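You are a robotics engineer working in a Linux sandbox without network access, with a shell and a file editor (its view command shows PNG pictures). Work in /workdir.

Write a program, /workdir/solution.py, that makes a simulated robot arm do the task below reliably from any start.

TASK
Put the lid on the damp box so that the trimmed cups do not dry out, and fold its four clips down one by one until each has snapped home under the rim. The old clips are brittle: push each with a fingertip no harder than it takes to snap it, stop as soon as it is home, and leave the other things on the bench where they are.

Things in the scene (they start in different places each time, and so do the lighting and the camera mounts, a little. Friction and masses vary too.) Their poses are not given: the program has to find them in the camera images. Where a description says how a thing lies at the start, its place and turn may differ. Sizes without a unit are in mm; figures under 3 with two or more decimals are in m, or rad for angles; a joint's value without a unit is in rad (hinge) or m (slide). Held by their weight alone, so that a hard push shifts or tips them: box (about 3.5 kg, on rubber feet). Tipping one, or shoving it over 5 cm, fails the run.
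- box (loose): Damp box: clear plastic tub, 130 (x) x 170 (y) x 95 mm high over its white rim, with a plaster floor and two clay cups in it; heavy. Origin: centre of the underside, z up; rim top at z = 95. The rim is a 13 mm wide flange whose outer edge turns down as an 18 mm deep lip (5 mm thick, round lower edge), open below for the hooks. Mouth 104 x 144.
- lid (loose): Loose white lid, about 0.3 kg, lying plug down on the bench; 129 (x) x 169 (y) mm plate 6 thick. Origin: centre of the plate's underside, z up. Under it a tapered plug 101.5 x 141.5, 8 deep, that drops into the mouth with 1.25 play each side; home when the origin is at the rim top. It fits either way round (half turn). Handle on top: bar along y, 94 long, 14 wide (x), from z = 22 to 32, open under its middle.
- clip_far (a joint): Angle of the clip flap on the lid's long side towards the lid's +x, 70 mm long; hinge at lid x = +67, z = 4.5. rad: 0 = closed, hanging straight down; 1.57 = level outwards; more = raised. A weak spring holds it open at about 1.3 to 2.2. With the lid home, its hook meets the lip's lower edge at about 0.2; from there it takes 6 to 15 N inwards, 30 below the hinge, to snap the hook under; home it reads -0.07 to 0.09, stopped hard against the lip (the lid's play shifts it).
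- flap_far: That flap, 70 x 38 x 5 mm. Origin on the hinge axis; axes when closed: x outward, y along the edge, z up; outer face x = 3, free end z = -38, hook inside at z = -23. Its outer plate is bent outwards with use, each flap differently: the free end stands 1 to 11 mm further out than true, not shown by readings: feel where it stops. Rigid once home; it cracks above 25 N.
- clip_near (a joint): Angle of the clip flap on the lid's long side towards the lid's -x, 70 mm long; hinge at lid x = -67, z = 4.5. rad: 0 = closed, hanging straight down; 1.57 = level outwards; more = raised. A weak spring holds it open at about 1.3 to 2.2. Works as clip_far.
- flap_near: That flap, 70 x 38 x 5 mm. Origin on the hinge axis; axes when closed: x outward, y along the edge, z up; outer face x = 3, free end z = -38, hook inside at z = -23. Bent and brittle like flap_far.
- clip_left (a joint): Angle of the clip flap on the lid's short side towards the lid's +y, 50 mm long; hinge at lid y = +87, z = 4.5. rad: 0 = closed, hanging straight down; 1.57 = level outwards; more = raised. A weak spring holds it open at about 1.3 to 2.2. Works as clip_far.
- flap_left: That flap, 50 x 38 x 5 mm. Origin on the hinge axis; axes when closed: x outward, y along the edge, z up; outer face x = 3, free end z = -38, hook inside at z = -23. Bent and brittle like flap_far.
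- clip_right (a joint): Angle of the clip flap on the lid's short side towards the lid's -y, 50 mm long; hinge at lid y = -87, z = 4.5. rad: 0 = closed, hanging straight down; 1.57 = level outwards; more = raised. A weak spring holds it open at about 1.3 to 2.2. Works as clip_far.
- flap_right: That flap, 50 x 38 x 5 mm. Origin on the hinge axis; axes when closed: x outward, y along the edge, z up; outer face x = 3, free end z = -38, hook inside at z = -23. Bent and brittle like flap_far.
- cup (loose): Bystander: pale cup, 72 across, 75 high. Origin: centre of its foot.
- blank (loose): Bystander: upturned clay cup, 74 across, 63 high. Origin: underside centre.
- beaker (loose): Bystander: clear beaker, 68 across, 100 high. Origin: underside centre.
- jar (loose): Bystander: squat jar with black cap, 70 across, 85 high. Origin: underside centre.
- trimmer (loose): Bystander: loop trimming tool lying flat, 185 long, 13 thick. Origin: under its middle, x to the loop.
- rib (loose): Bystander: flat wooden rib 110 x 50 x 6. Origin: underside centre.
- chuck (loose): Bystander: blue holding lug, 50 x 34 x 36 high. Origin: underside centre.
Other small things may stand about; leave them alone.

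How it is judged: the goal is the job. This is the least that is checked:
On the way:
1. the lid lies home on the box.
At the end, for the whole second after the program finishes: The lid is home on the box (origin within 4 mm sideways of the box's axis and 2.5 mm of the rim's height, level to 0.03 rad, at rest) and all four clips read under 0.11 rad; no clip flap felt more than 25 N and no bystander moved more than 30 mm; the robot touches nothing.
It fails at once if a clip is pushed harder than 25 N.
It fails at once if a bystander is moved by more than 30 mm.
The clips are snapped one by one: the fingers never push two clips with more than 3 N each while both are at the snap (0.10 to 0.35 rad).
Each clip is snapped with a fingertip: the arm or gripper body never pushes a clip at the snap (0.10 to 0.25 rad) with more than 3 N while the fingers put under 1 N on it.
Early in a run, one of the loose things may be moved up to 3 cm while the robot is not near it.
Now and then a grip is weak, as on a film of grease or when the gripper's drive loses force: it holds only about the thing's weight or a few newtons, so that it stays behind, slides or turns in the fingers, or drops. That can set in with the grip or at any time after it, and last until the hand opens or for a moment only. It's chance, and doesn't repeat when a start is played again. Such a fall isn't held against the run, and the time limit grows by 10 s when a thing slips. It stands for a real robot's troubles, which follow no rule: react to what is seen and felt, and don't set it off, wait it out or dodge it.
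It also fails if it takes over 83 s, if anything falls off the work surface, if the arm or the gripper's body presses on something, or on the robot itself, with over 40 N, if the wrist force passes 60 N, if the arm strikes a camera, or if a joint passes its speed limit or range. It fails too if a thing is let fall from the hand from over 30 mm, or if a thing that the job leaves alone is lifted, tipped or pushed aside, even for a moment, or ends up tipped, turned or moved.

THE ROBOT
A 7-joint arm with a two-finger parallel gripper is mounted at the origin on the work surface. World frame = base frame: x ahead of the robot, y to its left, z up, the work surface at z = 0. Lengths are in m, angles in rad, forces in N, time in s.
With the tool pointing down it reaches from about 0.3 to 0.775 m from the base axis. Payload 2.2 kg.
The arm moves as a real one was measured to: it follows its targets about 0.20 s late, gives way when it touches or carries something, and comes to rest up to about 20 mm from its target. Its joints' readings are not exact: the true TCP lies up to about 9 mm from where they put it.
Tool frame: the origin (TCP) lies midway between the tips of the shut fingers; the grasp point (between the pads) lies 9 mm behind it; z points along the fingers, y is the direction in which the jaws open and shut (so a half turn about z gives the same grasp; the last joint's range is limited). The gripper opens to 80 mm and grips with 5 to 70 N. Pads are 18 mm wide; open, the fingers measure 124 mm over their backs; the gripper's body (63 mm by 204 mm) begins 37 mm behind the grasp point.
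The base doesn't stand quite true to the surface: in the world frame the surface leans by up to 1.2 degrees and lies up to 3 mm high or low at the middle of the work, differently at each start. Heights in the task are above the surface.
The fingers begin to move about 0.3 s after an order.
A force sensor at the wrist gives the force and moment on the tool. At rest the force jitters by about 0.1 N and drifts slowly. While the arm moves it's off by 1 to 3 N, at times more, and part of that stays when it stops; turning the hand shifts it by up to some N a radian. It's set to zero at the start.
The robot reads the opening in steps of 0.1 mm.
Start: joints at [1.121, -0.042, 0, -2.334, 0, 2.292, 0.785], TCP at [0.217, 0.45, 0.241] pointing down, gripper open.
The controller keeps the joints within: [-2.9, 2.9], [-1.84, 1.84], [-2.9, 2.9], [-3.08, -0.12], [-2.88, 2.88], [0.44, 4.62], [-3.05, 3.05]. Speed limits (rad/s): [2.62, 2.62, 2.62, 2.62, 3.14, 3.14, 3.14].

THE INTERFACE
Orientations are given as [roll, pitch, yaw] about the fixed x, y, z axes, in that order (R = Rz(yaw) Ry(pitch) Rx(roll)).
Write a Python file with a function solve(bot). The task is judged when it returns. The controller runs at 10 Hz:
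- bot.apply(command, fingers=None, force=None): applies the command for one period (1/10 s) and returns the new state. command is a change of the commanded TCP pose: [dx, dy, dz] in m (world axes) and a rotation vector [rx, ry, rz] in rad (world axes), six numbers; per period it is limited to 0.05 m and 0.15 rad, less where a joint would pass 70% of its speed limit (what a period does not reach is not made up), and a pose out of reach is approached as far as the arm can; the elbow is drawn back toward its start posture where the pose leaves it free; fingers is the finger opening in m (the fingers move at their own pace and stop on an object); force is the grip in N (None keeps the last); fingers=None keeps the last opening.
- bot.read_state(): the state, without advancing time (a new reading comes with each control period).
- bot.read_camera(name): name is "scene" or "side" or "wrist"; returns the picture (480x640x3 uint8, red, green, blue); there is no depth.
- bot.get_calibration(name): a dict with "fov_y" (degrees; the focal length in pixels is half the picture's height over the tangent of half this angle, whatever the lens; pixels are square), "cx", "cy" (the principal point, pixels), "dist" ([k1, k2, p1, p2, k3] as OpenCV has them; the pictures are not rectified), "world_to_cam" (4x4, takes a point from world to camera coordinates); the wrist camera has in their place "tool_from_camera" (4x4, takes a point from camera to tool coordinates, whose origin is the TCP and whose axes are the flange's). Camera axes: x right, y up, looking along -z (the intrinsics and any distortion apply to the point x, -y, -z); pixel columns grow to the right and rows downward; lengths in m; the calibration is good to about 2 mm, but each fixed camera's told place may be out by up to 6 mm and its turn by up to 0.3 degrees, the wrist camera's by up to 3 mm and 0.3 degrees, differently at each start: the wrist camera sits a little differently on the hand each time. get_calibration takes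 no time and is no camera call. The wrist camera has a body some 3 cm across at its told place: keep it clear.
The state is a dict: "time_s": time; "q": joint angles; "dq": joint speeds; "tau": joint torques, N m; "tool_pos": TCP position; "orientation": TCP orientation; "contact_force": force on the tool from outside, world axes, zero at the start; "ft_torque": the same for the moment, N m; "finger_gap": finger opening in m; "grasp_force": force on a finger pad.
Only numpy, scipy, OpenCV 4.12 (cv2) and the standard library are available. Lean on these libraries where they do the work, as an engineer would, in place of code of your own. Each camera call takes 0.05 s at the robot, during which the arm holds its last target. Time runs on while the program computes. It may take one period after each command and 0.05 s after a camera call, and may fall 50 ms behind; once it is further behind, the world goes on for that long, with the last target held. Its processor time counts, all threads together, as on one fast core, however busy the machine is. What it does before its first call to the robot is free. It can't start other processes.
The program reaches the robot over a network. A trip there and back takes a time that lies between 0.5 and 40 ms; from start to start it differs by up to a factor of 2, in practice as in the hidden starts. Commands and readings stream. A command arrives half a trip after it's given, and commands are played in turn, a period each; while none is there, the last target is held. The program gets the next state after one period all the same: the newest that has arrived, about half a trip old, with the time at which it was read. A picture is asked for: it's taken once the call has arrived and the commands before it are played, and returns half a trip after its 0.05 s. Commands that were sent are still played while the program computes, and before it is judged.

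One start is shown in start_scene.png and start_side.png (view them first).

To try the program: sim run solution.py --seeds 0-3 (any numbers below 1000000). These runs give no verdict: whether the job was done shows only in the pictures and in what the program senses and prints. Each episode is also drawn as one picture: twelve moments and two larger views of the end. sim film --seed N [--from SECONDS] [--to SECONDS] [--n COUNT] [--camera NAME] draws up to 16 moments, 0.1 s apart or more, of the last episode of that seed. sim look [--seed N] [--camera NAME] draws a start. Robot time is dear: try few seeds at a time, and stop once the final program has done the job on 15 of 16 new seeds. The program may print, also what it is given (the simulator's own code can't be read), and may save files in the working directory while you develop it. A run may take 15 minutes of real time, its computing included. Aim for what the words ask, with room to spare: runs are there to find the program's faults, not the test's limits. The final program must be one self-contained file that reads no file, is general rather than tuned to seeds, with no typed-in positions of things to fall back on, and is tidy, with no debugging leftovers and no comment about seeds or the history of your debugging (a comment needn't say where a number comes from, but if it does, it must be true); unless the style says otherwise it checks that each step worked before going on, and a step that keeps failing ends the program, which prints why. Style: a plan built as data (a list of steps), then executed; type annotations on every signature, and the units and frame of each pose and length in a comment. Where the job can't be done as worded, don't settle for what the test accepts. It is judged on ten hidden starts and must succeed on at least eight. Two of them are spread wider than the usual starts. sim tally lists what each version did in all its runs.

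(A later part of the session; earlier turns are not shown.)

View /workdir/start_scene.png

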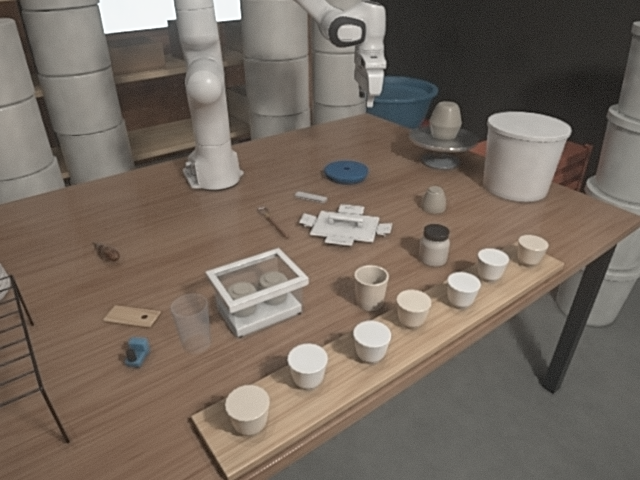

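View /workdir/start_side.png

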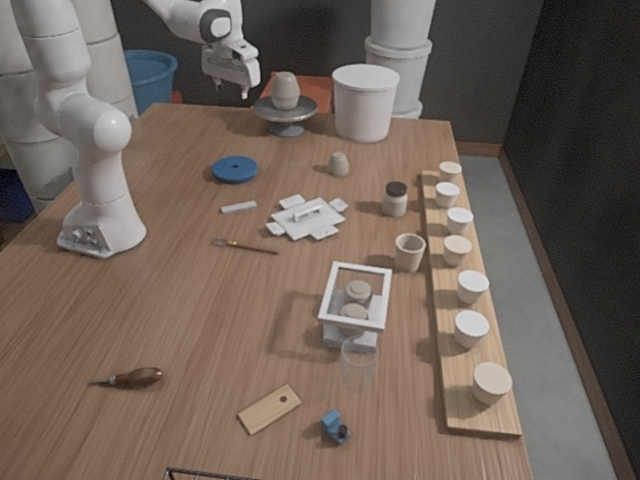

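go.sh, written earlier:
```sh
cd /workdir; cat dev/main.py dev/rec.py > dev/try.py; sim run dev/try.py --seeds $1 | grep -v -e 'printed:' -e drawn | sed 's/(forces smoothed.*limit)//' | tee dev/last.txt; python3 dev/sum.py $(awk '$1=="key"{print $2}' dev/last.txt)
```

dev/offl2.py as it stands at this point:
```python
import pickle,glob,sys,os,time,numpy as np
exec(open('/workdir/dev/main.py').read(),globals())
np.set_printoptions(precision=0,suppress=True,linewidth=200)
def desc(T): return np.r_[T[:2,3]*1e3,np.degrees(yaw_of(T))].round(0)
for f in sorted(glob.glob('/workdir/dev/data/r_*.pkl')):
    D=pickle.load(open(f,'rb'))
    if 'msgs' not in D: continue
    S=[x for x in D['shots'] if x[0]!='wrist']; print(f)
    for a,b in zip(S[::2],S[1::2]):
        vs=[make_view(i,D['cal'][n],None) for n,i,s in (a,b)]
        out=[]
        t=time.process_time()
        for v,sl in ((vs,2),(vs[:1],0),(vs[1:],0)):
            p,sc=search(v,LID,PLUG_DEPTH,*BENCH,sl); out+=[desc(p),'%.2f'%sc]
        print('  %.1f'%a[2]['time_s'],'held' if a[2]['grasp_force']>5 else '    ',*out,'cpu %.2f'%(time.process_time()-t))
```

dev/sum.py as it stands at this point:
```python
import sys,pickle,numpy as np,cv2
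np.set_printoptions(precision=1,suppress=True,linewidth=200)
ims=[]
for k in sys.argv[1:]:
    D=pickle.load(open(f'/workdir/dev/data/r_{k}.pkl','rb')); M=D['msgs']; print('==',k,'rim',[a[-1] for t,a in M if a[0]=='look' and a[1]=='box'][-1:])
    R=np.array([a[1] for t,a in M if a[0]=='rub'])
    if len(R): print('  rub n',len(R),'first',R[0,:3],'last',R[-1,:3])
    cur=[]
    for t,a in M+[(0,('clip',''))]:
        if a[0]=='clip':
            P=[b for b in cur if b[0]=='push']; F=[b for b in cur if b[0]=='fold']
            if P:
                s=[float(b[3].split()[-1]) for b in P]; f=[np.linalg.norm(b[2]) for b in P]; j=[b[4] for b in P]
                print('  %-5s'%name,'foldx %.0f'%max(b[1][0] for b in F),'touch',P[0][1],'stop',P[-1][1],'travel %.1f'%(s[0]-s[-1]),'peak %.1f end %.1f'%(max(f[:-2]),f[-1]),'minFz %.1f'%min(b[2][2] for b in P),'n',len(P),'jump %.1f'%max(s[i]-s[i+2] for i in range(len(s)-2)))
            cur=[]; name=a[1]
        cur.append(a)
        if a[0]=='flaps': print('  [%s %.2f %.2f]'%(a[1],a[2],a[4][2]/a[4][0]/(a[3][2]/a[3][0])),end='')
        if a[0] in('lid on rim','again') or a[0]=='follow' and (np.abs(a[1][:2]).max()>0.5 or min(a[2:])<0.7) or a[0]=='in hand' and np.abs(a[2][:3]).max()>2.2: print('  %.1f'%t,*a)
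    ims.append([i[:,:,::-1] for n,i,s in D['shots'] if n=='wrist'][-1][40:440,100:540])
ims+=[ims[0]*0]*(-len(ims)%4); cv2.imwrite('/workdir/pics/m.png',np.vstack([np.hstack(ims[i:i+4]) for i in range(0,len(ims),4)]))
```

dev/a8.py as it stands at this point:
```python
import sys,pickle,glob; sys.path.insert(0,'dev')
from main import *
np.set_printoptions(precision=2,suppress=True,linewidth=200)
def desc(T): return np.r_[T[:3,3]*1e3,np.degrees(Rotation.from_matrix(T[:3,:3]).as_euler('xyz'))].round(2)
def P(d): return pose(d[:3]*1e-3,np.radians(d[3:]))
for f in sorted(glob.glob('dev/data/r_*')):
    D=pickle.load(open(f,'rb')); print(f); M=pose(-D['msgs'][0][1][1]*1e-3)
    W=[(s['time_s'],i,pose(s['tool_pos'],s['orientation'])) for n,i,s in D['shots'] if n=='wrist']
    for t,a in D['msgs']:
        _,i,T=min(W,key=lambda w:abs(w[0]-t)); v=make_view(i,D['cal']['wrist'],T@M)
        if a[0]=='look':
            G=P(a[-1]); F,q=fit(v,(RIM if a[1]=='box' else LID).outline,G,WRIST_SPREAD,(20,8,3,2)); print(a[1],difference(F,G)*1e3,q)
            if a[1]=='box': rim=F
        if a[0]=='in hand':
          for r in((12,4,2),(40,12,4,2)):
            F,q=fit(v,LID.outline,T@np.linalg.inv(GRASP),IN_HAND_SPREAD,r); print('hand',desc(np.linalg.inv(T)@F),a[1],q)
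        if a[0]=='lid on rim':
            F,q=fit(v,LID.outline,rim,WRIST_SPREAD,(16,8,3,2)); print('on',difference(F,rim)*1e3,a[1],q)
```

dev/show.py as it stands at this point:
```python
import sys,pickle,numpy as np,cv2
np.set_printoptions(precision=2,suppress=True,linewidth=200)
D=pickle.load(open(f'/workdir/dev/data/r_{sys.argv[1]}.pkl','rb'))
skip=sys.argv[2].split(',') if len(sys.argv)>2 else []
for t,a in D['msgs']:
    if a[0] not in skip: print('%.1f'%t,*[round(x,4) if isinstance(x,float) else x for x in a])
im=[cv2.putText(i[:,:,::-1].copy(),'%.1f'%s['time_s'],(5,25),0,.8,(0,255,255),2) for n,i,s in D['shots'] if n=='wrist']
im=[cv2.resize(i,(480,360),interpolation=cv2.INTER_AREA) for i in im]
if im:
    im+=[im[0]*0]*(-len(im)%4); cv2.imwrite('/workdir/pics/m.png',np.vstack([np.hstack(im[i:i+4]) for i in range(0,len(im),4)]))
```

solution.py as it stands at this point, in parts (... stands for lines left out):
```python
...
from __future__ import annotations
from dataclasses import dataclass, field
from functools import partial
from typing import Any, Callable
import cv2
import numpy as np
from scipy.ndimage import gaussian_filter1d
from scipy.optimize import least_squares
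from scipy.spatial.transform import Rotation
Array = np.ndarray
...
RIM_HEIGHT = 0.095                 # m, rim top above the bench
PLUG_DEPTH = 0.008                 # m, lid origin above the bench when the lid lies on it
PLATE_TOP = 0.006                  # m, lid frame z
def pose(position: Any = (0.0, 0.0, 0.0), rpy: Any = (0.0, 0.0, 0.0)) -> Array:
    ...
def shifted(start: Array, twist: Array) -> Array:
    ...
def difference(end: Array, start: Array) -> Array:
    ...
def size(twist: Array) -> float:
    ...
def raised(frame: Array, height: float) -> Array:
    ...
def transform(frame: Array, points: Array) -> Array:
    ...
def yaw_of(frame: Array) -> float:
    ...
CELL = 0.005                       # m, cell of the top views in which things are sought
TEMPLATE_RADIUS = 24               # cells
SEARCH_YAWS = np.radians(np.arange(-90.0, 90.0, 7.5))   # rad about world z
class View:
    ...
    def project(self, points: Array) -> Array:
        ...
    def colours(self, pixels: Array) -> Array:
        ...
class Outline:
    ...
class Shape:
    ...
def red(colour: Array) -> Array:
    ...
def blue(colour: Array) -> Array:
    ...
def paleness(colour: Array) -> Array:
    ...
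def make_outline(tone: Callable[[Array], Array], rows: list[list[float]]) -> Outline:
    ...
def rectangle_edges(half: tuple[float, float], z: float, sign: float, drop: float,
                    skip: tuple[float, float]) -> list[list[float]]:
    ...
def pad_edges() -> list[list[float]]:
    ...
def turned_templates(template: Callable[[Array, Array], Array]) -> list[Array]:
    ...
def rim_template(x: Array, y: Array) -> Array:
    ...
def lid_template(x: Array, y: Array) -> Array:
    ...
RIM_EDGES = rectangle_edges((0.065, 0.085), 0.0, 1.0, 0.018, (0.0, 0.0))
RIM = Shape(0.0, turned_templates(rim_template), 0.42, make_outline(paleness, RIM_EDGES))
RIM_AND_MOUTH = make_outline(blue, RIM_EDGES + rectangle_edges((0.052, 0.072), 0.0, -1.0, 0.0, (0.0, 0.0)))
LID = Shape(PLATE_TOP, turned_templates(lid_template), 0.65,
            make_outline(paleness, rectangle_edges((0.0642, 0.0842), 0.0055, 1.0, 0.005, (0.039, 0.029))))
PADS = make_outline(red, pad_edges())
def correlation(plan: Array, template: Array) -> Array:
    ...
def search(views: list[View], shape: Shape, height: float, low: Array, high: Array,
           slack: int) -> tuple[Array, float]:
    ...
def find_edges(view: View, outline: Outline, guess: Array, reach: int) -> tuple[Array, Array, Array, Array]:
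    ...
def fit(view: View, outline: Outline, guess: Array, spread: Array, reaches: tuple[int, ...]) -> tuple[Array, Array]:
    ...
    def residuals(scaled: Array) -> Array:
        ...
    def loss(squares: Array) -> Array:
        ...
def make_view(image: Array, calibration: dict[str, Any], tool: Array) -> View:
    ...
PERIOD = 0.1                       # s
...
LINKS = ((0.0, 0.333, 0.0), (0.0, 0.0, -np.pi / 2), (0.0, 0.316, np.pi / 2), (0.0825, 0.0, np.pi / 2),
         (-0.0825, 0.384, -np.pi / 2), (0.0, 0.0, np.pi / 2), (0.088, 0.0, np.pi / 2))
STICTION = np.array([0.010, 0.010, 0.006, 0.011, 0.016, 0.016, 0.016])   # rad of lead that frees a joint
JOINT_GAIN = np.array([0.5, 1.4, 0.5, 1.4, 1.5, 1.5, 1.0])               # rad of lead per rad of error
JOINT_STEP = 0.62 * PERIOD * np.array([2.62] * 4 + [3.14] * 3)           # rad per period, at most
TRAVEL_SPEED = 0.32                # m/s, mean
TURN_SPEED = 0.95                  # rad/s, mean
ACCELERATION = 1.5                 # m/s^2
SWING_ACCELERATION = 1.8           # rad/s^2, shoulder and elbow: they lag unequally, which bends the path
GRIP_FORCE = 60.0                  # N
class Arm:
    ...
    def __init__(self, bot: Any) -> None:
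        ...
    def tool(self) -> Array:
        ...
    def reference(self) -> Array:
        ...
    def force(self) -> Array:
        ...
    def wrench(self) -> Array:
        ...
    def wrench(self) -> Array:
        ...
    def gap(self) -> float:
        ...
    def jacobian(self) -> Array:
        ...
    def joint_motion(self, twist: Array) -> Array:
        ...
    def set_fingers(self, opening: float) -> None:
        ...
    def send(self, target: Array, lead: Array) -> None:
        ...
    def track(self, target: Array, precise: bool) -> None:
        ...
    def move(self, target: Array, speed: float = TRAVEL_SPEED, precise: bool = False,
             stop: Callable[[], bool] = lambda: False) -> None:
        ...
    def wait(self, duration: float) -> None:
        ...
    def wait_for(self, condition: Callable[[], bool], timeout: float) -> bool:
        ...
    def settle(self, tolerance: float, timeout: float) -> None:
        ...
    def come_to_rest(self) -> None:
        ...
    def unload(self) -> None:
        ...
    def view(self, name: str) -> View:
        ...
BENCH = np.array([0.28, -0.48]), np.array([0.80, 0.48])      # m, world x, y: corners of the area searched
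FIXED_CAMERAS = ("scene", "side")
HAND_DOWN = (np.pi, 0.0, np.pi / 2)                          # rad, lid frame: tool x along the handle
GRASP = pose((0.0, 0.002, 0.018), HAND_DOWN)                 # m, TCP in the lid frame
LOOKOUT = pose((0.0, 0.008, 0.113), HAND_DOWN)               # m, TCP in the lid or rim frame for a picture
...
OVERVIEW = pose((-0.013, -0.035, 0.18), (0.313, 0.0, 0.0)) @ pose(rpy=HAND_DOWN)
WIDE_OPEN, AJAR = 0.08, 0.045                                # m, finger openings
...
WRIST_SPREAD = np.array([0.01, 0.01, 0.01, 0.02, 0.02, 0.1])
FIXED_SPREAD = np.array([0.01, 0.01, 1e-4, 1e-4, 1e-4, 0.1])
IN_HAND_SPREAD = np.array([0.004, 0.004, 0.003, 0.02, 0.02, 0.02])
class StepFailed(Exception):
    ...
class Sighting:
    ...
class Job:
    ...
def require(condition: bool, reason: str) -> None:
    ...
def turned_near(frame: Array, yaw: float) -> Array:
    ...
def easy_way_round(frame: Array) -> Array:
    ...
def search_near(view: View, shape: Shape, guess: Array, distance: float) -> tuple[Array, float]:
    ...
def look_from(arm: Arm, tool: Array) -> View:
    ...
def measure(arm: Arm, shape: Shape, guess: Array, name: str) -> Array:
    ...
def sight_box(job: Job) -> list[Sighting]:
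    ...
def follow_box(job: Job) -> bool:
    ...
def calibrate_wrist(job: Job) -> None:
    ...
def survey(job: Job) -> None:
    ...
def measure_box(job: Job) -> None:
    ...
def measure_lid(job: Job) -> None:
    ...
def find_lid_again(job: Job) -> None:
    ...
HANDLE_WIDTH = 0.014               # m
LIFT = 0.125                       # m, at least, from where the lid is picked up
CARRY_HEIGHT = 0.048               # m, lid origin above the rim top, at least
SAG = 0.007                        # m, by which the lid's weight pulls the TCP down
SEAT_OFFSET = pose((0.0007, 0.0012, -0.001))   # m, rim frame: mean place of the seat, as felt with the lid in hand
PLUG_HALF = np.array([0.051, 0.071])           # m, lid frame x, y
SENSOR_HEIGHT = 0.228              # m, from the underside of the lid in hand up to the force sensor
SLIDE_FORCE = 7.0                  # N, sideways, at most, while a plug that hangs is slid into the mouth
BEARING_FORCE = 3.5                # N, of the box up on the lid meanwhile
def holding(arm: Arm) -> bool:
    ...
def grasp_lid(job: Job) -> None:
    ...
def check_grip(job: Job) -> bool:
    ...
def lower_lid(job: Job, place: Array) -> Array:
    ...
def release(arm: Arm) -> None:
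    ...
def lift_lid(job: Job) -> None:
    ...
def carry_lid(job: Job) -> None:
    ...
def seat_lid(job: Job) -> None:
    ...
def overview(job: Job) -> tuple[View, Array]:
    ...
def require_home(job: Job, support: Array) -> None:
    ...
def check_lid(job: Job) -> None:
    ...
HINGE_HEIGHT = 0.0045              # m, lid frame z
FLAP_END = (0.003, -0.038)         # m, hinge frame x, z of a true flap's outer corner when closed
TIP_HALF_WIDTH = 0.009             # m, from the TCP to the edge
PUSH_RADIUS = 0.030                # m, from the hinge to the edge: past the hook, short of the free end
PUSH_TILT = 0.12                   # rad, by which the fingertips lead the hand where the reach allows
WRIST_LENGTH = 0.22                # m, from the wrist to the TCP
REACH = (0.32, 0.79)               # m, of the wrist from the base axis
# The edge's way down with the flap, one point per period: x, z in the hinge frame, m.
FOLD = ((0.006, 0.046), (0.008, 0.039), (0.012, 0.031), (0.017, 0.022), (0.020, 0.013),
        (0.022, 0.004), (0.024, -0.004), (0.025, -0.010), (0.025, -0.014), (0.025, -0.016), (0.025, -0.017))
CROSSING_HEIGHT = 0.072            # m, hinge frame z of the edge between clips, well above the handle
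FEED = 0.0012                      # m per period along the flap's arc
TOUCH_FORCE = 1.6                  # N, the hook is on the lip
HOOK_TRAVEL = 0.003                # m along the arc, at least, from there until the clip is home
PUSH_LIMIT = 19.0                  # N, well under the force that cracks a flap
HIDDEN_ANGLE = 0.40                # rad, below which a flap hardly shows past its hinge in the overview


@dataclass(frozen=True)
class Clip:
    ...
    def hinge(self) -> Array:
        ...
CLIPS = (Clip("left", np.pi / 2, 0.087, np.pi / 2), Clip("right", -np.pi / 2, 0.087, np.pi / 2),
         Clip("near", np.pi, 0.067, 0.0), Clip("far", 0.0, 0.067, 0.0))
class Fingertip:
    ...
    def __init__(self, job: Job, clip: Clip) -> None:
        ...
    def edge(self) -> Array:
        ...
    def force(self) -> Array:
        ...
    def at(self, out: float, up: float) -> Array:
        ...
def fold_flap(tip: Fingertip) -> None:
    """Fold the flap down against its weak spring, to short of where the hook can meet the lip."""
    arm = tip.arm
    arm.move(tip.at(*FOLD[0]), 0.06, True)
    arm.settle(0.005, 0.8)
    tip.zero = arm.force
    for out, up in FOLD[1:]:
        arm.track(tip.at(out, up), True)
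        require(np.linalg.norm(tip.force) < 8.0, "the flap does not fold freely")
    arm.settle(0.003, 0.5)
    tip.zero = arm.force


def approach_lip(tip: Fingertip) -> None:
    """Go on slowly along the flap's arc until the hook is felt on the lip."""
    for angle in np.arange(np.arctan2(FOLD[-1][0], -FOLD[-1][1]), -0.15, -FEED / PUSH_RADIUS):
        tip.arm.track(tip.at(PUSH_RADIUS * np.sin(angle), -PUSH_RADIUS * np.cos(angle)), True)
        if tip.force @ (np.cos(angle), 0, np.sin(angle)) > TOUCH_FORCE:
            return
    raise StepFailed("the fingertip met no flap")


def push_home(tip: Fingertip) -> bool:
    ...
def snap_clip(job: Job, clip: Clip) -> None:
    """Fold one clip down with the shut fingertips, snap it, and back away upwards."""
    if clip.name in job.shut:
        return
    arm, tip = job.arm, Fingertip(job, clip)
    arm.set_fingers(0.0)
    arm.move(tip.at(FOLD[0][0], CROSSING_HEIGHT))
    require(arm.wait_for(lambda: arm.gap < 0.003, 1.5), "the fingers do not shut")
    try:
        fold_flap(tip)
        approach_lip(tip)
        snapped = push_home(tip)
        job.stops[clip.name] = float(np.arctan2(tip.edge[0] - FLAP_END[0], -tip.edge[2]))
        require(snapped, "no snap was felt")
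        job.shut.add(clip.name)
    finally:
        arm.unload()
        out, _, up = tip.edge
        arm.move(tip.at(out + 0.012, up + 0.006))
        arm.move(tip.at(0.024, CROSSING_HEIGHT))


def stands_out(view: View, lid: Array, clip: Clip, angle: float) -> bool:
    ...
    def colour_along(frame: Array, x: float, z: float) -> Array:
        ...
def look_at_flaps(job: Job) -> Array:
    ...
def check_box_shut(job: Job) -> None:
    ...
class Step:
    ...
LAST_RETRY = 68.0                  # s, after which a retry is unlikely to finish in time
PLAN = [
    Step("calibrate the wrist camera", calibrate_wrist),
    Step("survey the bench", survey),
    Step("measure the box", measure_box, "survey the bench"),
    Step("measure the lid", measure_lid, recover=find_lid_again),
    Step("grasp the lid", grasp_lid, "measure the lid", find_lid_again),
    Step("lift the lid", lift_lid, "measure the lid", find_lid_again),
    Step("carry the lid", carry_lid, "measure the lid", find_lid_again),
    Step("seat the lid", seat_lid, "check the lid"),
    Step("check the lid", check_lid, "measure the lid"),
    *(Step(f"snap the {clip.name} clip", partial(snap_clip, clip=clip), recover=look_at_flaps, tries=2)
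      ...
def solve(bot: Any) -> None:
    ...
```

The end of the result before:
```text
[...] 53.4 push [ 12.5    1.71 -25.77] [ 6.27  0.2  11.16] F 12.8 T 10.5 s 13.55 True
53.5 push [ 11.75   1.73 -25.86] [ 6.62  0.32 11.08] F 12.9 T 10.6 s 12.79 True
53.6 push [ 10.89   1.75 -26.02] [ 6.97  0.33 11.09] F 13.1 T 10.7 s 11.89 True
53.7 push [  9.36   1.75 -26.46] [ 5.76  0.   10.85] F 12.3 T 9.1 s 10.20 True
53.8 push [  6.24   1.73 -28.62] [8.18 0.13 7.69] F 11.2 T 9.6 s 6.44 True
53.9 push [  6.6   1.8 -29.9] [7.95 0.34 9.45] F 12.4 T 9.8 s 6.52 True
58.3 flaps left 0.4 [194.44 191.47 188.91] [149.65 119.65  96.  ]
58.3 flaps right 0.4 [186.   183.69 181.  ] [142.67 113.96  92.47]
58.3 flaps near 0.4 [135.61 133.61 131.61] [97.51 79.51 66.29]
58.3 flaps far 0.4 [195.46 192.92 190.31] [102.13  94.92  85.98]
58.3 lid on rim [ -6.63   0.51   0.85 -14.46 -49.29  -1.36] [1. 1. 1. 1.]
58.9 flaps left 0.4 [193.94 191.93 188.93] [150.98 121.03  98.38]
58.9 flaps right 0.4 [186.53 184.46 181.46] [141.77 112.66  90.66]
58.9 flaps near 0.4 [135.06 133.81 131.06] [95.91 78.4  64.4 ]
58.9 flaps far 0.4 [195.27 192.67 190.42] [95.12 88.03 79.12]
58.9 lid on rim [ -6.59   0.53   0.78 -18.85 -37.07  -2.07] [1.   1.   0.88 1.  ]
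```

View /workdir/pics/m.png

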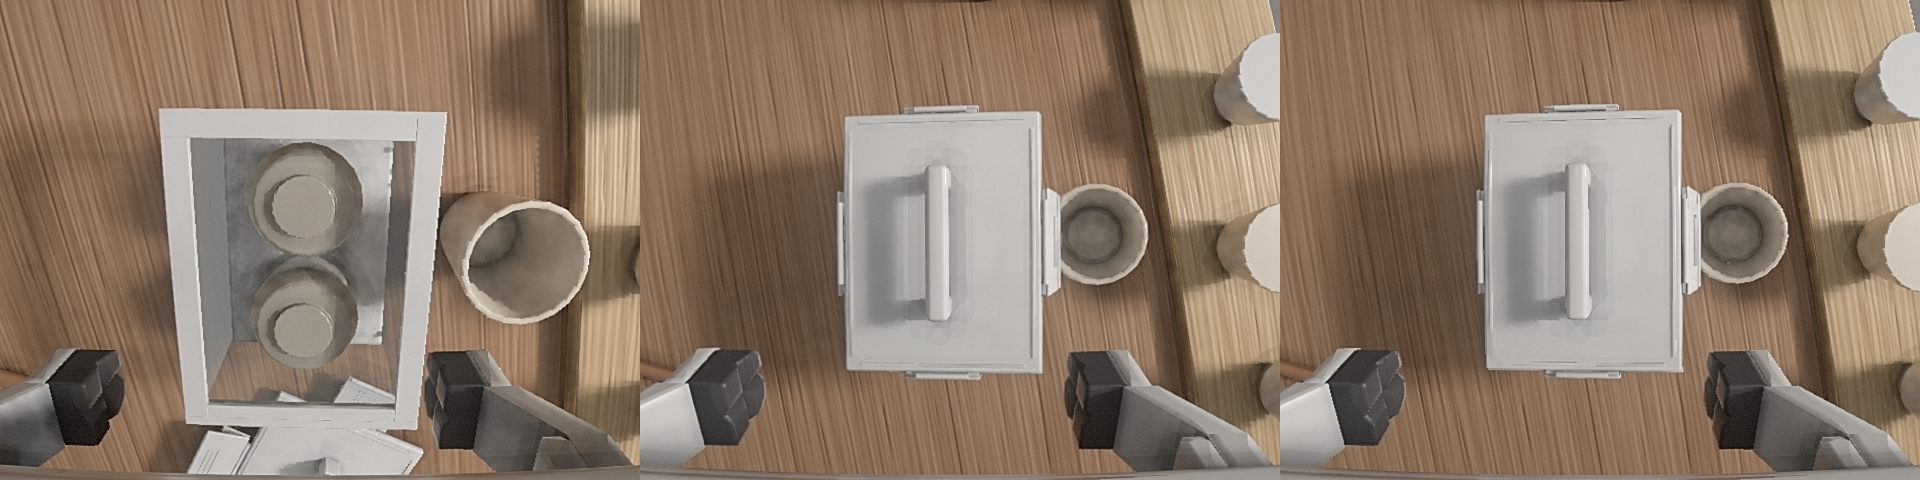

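```bash
cd /workdir && cat > dev/top.py <<'E'
import pickle,sys,numpy as np,cv2
exec(open('/workdir/dev/main.py').read(),globals())
tiles=[]
for k,h in [a.split(':') for a in sys.argv[1:]]:
    D=pickle.load(open(f'/workdir/dev/data/r_{k}.pkl','rb')); M=D['msgs']
    L=[a[-1] for t,a in M if a[0]=='look' and a[1]=='box'][-1]; rim=pose(L[:3]/1e3,np.radians(L[3:]))
    off=[a[1] for t,a in M if a[0]=='pads'][0]/1e3
    t0=[t for t,a in M if a[0]=='lid on rim'][0]
    n,i,s=[x for x in D['shots'] if x[0]=='wrist' and abs(x[2]['time_s']-t0)<.3][0]
    v=make_view(i,D['cal']['wrist'],pose(s['tool_pos'],s['orientation'])@pose(-off))
    X,Y=np.meshgrid(np.arange(-.2,.2,.0005),np.arange(.18,-.18,-.0005))
    P=np.c_[X.ravel(),Y.ravel(),np.full(X.size,float(h)/1e3-.095)]
    im=v.colours(v.project(transform(rim,P)).reshape(*X.shape,2))[:,:,::-1].astype(np.uint8).copy()
    for d in (0,20,30,40,50):
        cv2.rectangle(im,(400-2*(67+d),360-2*(87+d)),(400+2*(67+d),360+2*(87+d)),(0,255,0) if d!=40 else (0,0,255))
    tiles.append(im)
cv2.imwrite('/workdir/pics/m.png',np.hstack(tiles))
E
python3 dev/top.py 325929:75 316691:75; sim --help; sim look --help
```

View /workdir/pics/m.png

```text
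usage: sim [-h] {run,look,film,tally} ...

positional arguments:
  {run,look,film,tally}

options:
  -h, --help            show this help message and exit
usage: sim look [-h] [--seed SEED] [--camera CAMERA]

options:
  -h, --help       show this help message and exit
  --seed SEED
  --camera CAMERA
```

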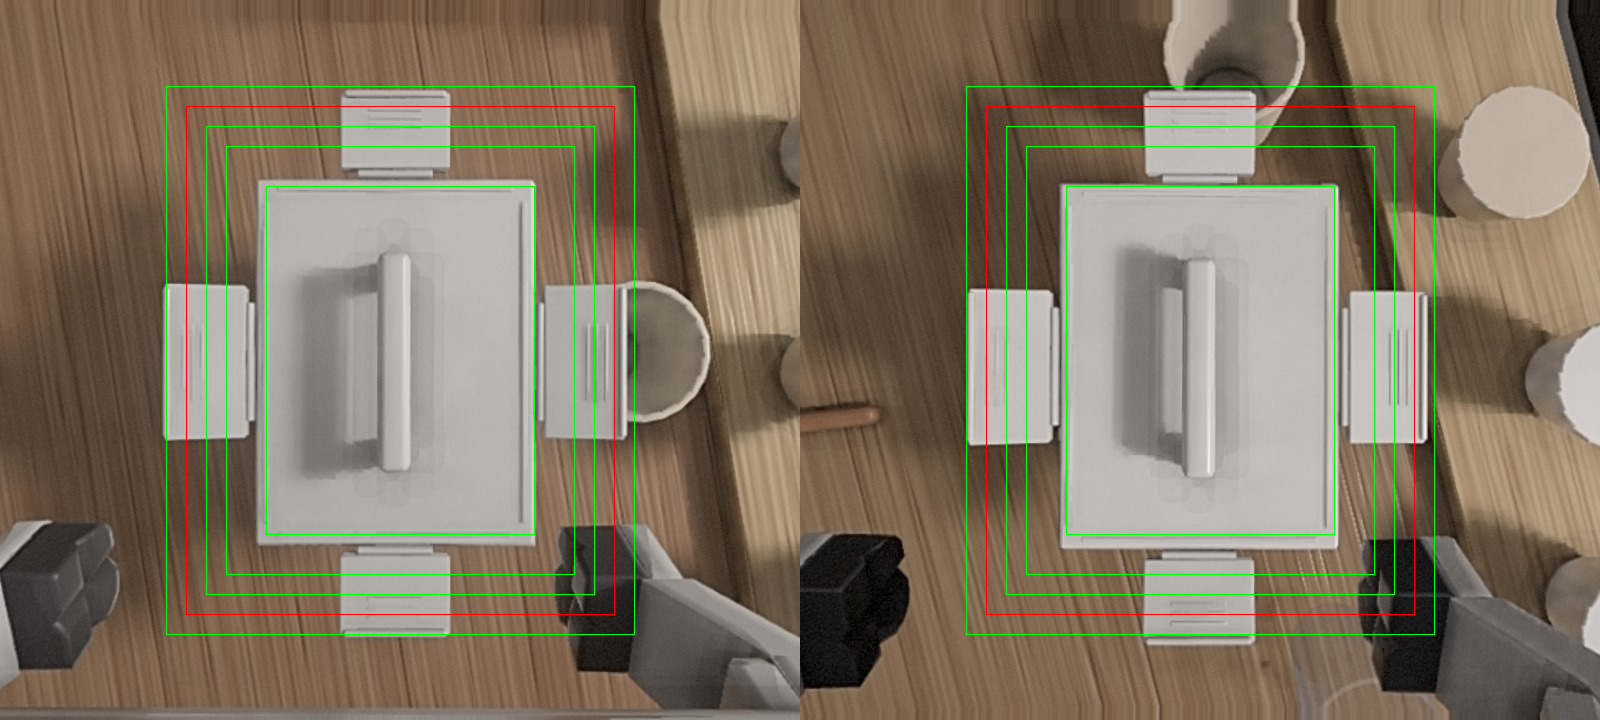

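```bash
cd /workdir && cat > dev/env.py <<'E'
import pickle,sys,numpy as np,cv2
exec(open('/workdir/dev/main.py').read(),globals())
np.set_printoptions(precision=1,suppress=True,linewidth=200)
tiles=[]
for k in sys.argv[1:]:
    D=pickle.load(open(f'/workdir/dev/data/r_{k}.pkl','rb')); M=D['msgs']
    L=[a[-1] for t,a in M if a[0]=='look' and a[1]=='box'][-1]; rim=pose(L[:3]/1e3,np.radians(L[3:]))
    fl=[a[1] for t,a in M if a[0]=='follow' and t>9 and np.abs(a[1][:2]).max()>2]
    if fl: rim[:2,3]+=fl[0][:2]/1e3
    C=[(t,a[1]) for t,a in M if a[0]=='clip']+[(1e3,'')]
    for (t0,n),(t1,_) in zip(C,C[1:]):
        h=rim@[c for c in CLIPS if c.name==n][0].hinge
        P=np.array([transform(np.linalg.inv(h),np.array(s['tool_pos']))-(.009,0,0) for c,kk,s in D['log'] if t0<s['time_s']<t1+.5])*1e3
        im=np.full((400,240,3),255,np.uint8)
        for g in range(0,60,10): cv2.line(im,(20+g*4,0),(20+g*4,400),(215,)*3)
        for g in range(-30,60,10): cv2.line(im,(0,240-g*4),(240,240-g*4),(215,)*3 if g else (0,0,0))
        pts=np.c_[20+P[:,0]*4,240-P[:,2]*4].astype(np.int32); j=np.argmin(P[:,2])
        cv2.polylines(im,[pts[:j+1]],False,(200,0,0)); cv2.polylines(im,[pts[j:]],False,(0,0,255))
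        cv2.putText(im,k+n,(5,390),0,.45,(0,0,0)); tiles.append(im)
tiles+=[tiles[0]*0]*(-len(tiles)%8); cv2.imwrite('/workdir/pics/m.png',np.vstack([np.hstack(tiles[i:i+8]) for i in range(0,len(tiles),8)]))
E
python3 dev/env.py 325929 316691 321145 322163 347480 342881; python3 - <<'E'
import pickle,numpy as np
D=pickle.load(open('/workdir/dev/data/r_325929.pkl','rb')); S=[i for n,i,s in D['shots'] if n=='scene']
d=np.abs(S[0].astype(int)-S[-1]).sum(2)
import cv2; cv2.imwrite('/workdir/pics/a.png',np.hstack([S[0][:,:,::-1],S[-1][:,:,::-1]]))
E
```

View /workdir/pics/m.png

View /workdir/pics/a.png

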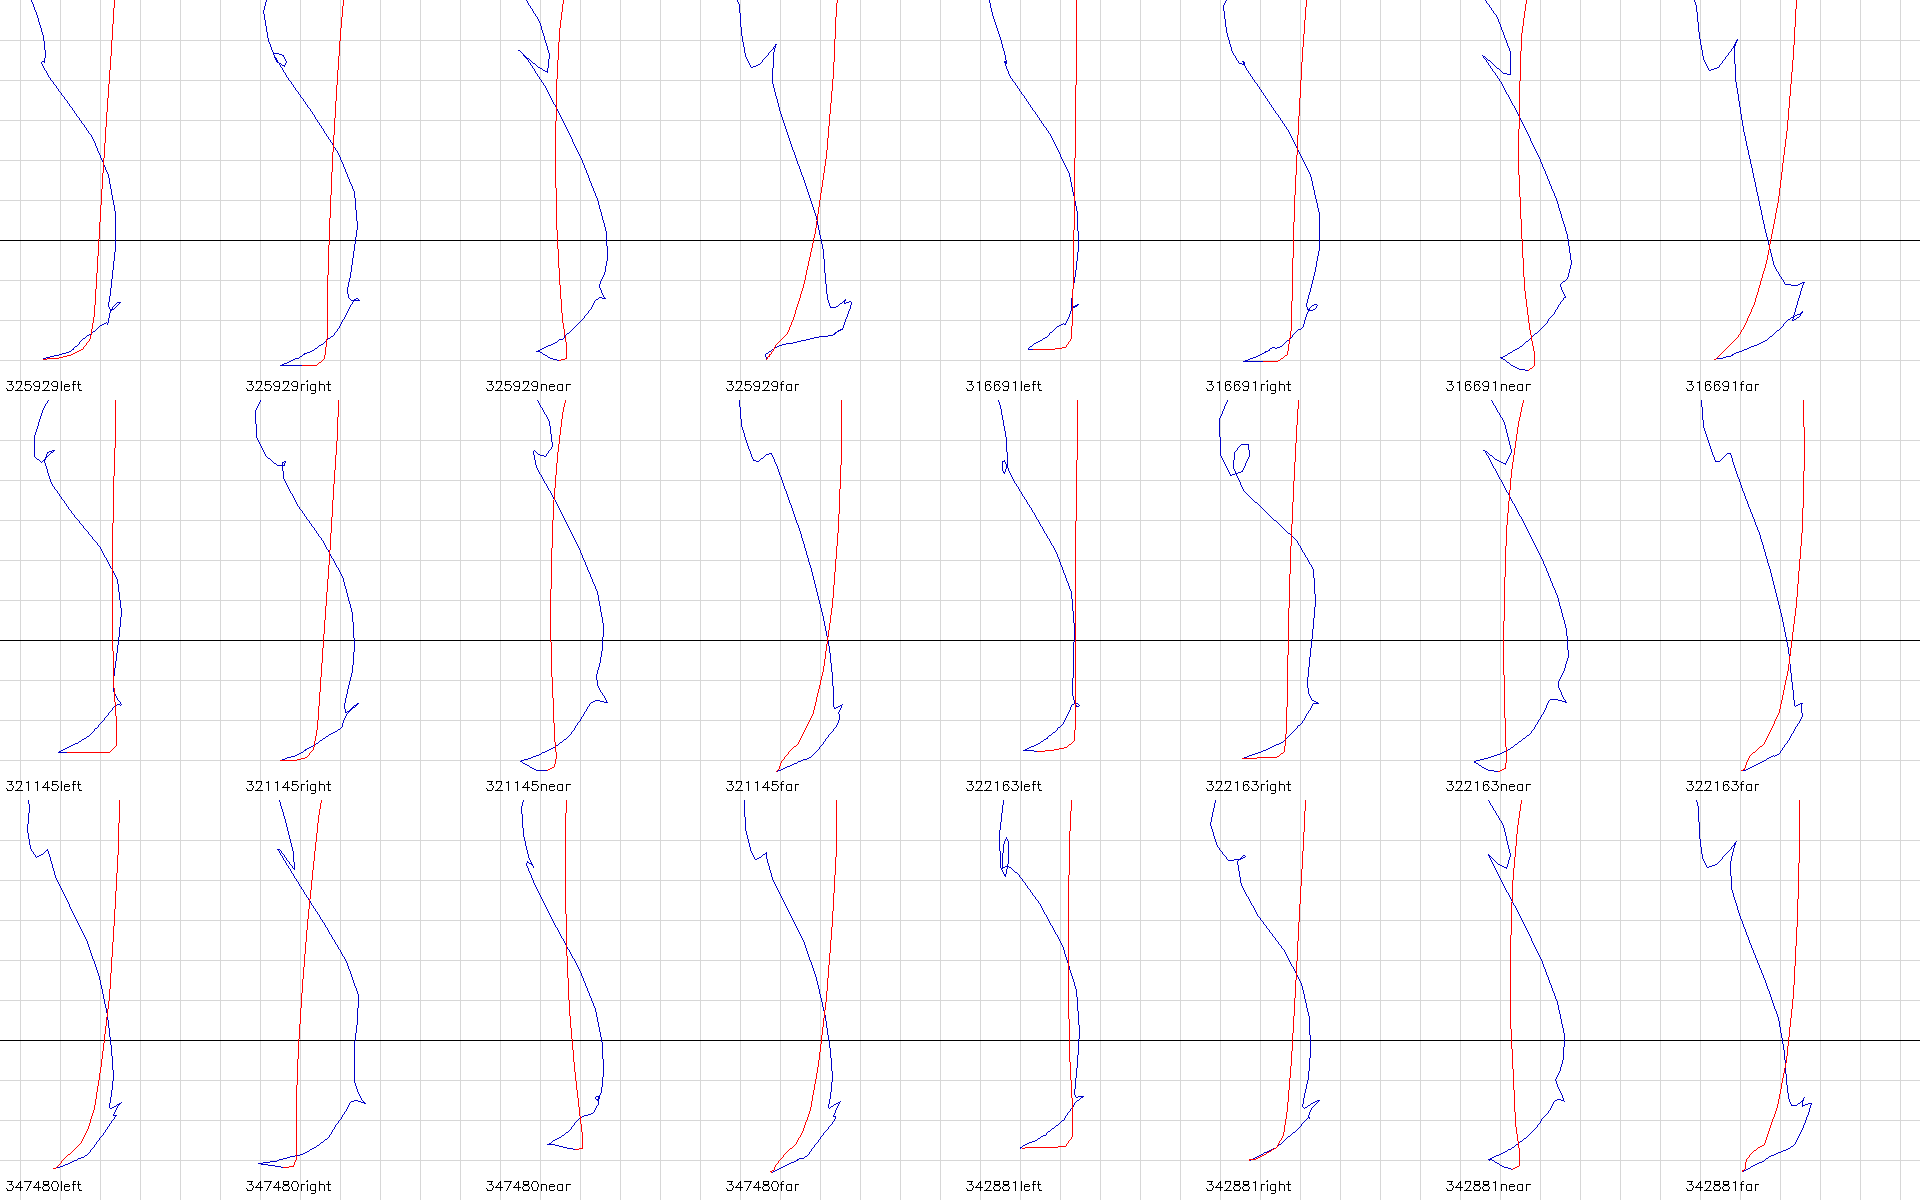

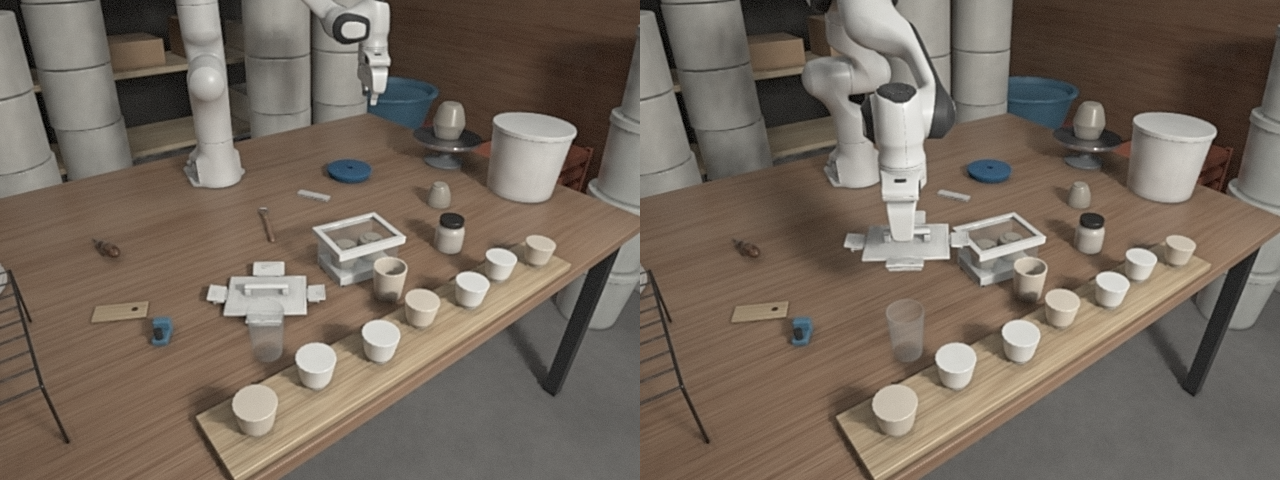

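```bash
cd /workdir && python3 - <<'E'
s=open('dev/main.py').read()
def rep(a,b):
    global s
    assert s.count(a)==1,(a,s.count(a)); s=s.replace(a,b)
rep('''FOLD = ((0.006, 0.046), (0.008, 0.039), (0.012, 0.031), (0.017, 0.022), (0.020, 0.013),
        (0.022, 0.004), (0.024, -0.004), (0.025, -0.010), (0.025, -0.014), (0.025, -0.016), (0.025, -0.017))
''','''FOLD = ((0.006, 0.046), (0.008, 0.039), (0.011, 0.031), (0.015, 0.022), (0.017, 0.013),
        (0.018, 0.004), (0.019, -0.004), (0.020, -0.010), (0.020, -0.014), (0.020, -0.016), (0.020, -0.017))
FURTHEST_OUT = 0.020               # m, hinge frame x of the edge: the fingers need no more room than the flap
''')
rep('''TOUCH_FORCE = 1.6                  # N, the hook is on the lip
''','''LIP_ANGLE = 0.78                   # rad, of the edge about the hinge: above it the hook cannot be on the lip
BLOCKED_FORCE = 4.0                # N, something else is in the way there
TOUCH_FORCE = 1.6                  # N, the hook is on the lip
''')
a=s.index('    for angle in np.arange(np.arctan2(FOLD'); b=s.index('    raise StepFailed("the fingertip met no flap")')
s=s[:a]+'''    for angle in np.arange(np.arccos(-FOLD[-1][1] / PUSH_RADIUS), -0.15, -FEED / PUSH_RADIUS):
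        tip.arm.track(tip.at(min(PUSH_RADIUS * np.sin(angle), FURTHEST_OUT), -PUSH_RADIUS * np.cos(angle)), True)
        dbg('near', tip.edge*1e3, tip.force)
        out, _, up = tip.edge
        push = tip.force @ (np.cos(angle), 0, np.sin(angle))
        if np.arctan2(out, -up) > LIP_ANGLE:
            require(push < BLOCKED_FORCE, "something stands in the flap's way")
        elif push > TOUCH_FORCE:
            return
'''+s[b:]
rep('"the flap does not fold freely"','"something stands in the flap\'s way"')
rep("tip.at(out + 0.012, up + 0.006)","tip.at(min(out + 0.012, FURTHEST_OUT), up + 0.006)")
rep("tip.at(0.024, CROSSING_HEIGHT)","tip.at(FURTHEST_OUT, CROSSING_HEIGHT)")
open('dev/main.py','w').write(s)
E
bash dev/go.sh 200,203; sim tally | tail -2; cp pics/m.png pics/a.png; python3 dev/env.py $(awk '$1=="key"{print $2}' dev/last.txt)
```

View /workdir/pics/m.png

View /workdir/pics/a.png

```text
seed 200: ran (60.05 s, 1.46 s of it while the program computed)
  peaks : {'wrist_N': 11.61, 'joint_speed': 0.56}
    Done after 58.7 s: the lid is home and all four clips snapped.
    key 302021 t 58.6667
seed 203: ran (63.01 s, 1.27 s of it while the program computed)
  peaks : {'wrist_N': 11.1, 'joint_speed': 0.55}
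    52.0 s: could not snap the far clip: something stands in the flap's way.
    61.7 s: could not snap the far clip: something stands in the flap's way.
    Giving up.
    key 325929 t 61.6833
2 run
== 302021 rim [array([643.6,  80.3, 102.8,  -0.7,  -1.4, -10.4])]
  rub n 20 first [1.4 1.6 5.2] last [-1.9  2.   0.5]
  22.1 lid on rim [-1.7 -0.8 -1.1  0.6  5.4 -0.9] [1. 1. 1. 1.]
  left  foldx 19 touch [ 12.6  -3.6 -27.5] stop [  5.1  -3.4 -29.5] travel 7.8 peak 7.7 end 8.1 minFz 1.7 n 18 jump 4.0
  right foldx 20 touch [ 11.2  -0.9 -28.3] stop [  5.4  -0.8 -31. ] travel 6.1 peak 4.9 end 6.2 minFz 0.3 n 12 jump 2.9
  near  foldx 21 touch [ 15.4   0.4 -25.1] stop [  9.2   0.3 -28.2] travel 7.1 peak 7.4 end 11.3 minFz 1.7 n 12 jump 3.5
  [left 0.40 0.65]  [right 0.40 0.67]  [near 0.40 0.65]  [far 0.40 0.67]  58.7 lid on rim [-1.6 -0.8 -1.8  4.5  7.   0.9] [1. 1. 1. 1.]
  far   foldx 17 touch [ 10.4   1.  -31.4] stop [  3.5   1.2 -33.5] travel 6.5 peak 5.5 end 5.9 minFz -0.9 n 11 jump 3.3
== 325929 rim [array([647.5,  36.4, 102. ,  -1.1,  -0.7,  -8.9])]
  rub n 21 first [1.2 1.1 5.2] last [-1.5  2.7 -0.5]
  10.3 in hand [  -0.3    0.2   16.6 -180.     0.2   90.1] [-1.4  2.5 -0.8  4.   0.4  6.7] [0.6 0.3 1.  0. ] [-0.2 -0.1 -3.9] 0.0135 59.99905049800873
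  19.9 lid on rim [ -1.5  -0.1  -2.1 -12.8   3.1  -2.2] [1. 1. 1. 1.]
  left  foldx 19 touch [ 13.2  -3.3 -26.5] stop [  5.8  -3.7 -29.2] travel 8.0 peak 7.9 end 8.1 minFz 1.3 n 21 jump 3.7
  right foldx 20 touch [ 11.3  -1.2 -28.3] stop [  5.2  -1.1 -31.1] travel 6.3 peak 4.9 end 5.9 minFz -0.2 n 14 jump 2.6
  near  foldx 21 touch [ 15.8   0.2 -25.1] stop [  9.5   0.1 -28.5] travel 7.2 peak 6.6 end 10.9 minFz 1.6 n 12 jump 3.3
  [left 0.40 0.67]  [right 0.40 0.66]  [near 0.40 0.69]version 22, dev/try.py: 1 runs, on seeds 203; peak wrist force 13 N, highest fall 0 mm, largest shift of a thing to be left alone 22 mm
version 23, dev/try.py: 2 runs, on seeds 200,203; peak wrist force 12 N, highest fall 0 mm, largest shift of a thing to be left alone 0 mm
```

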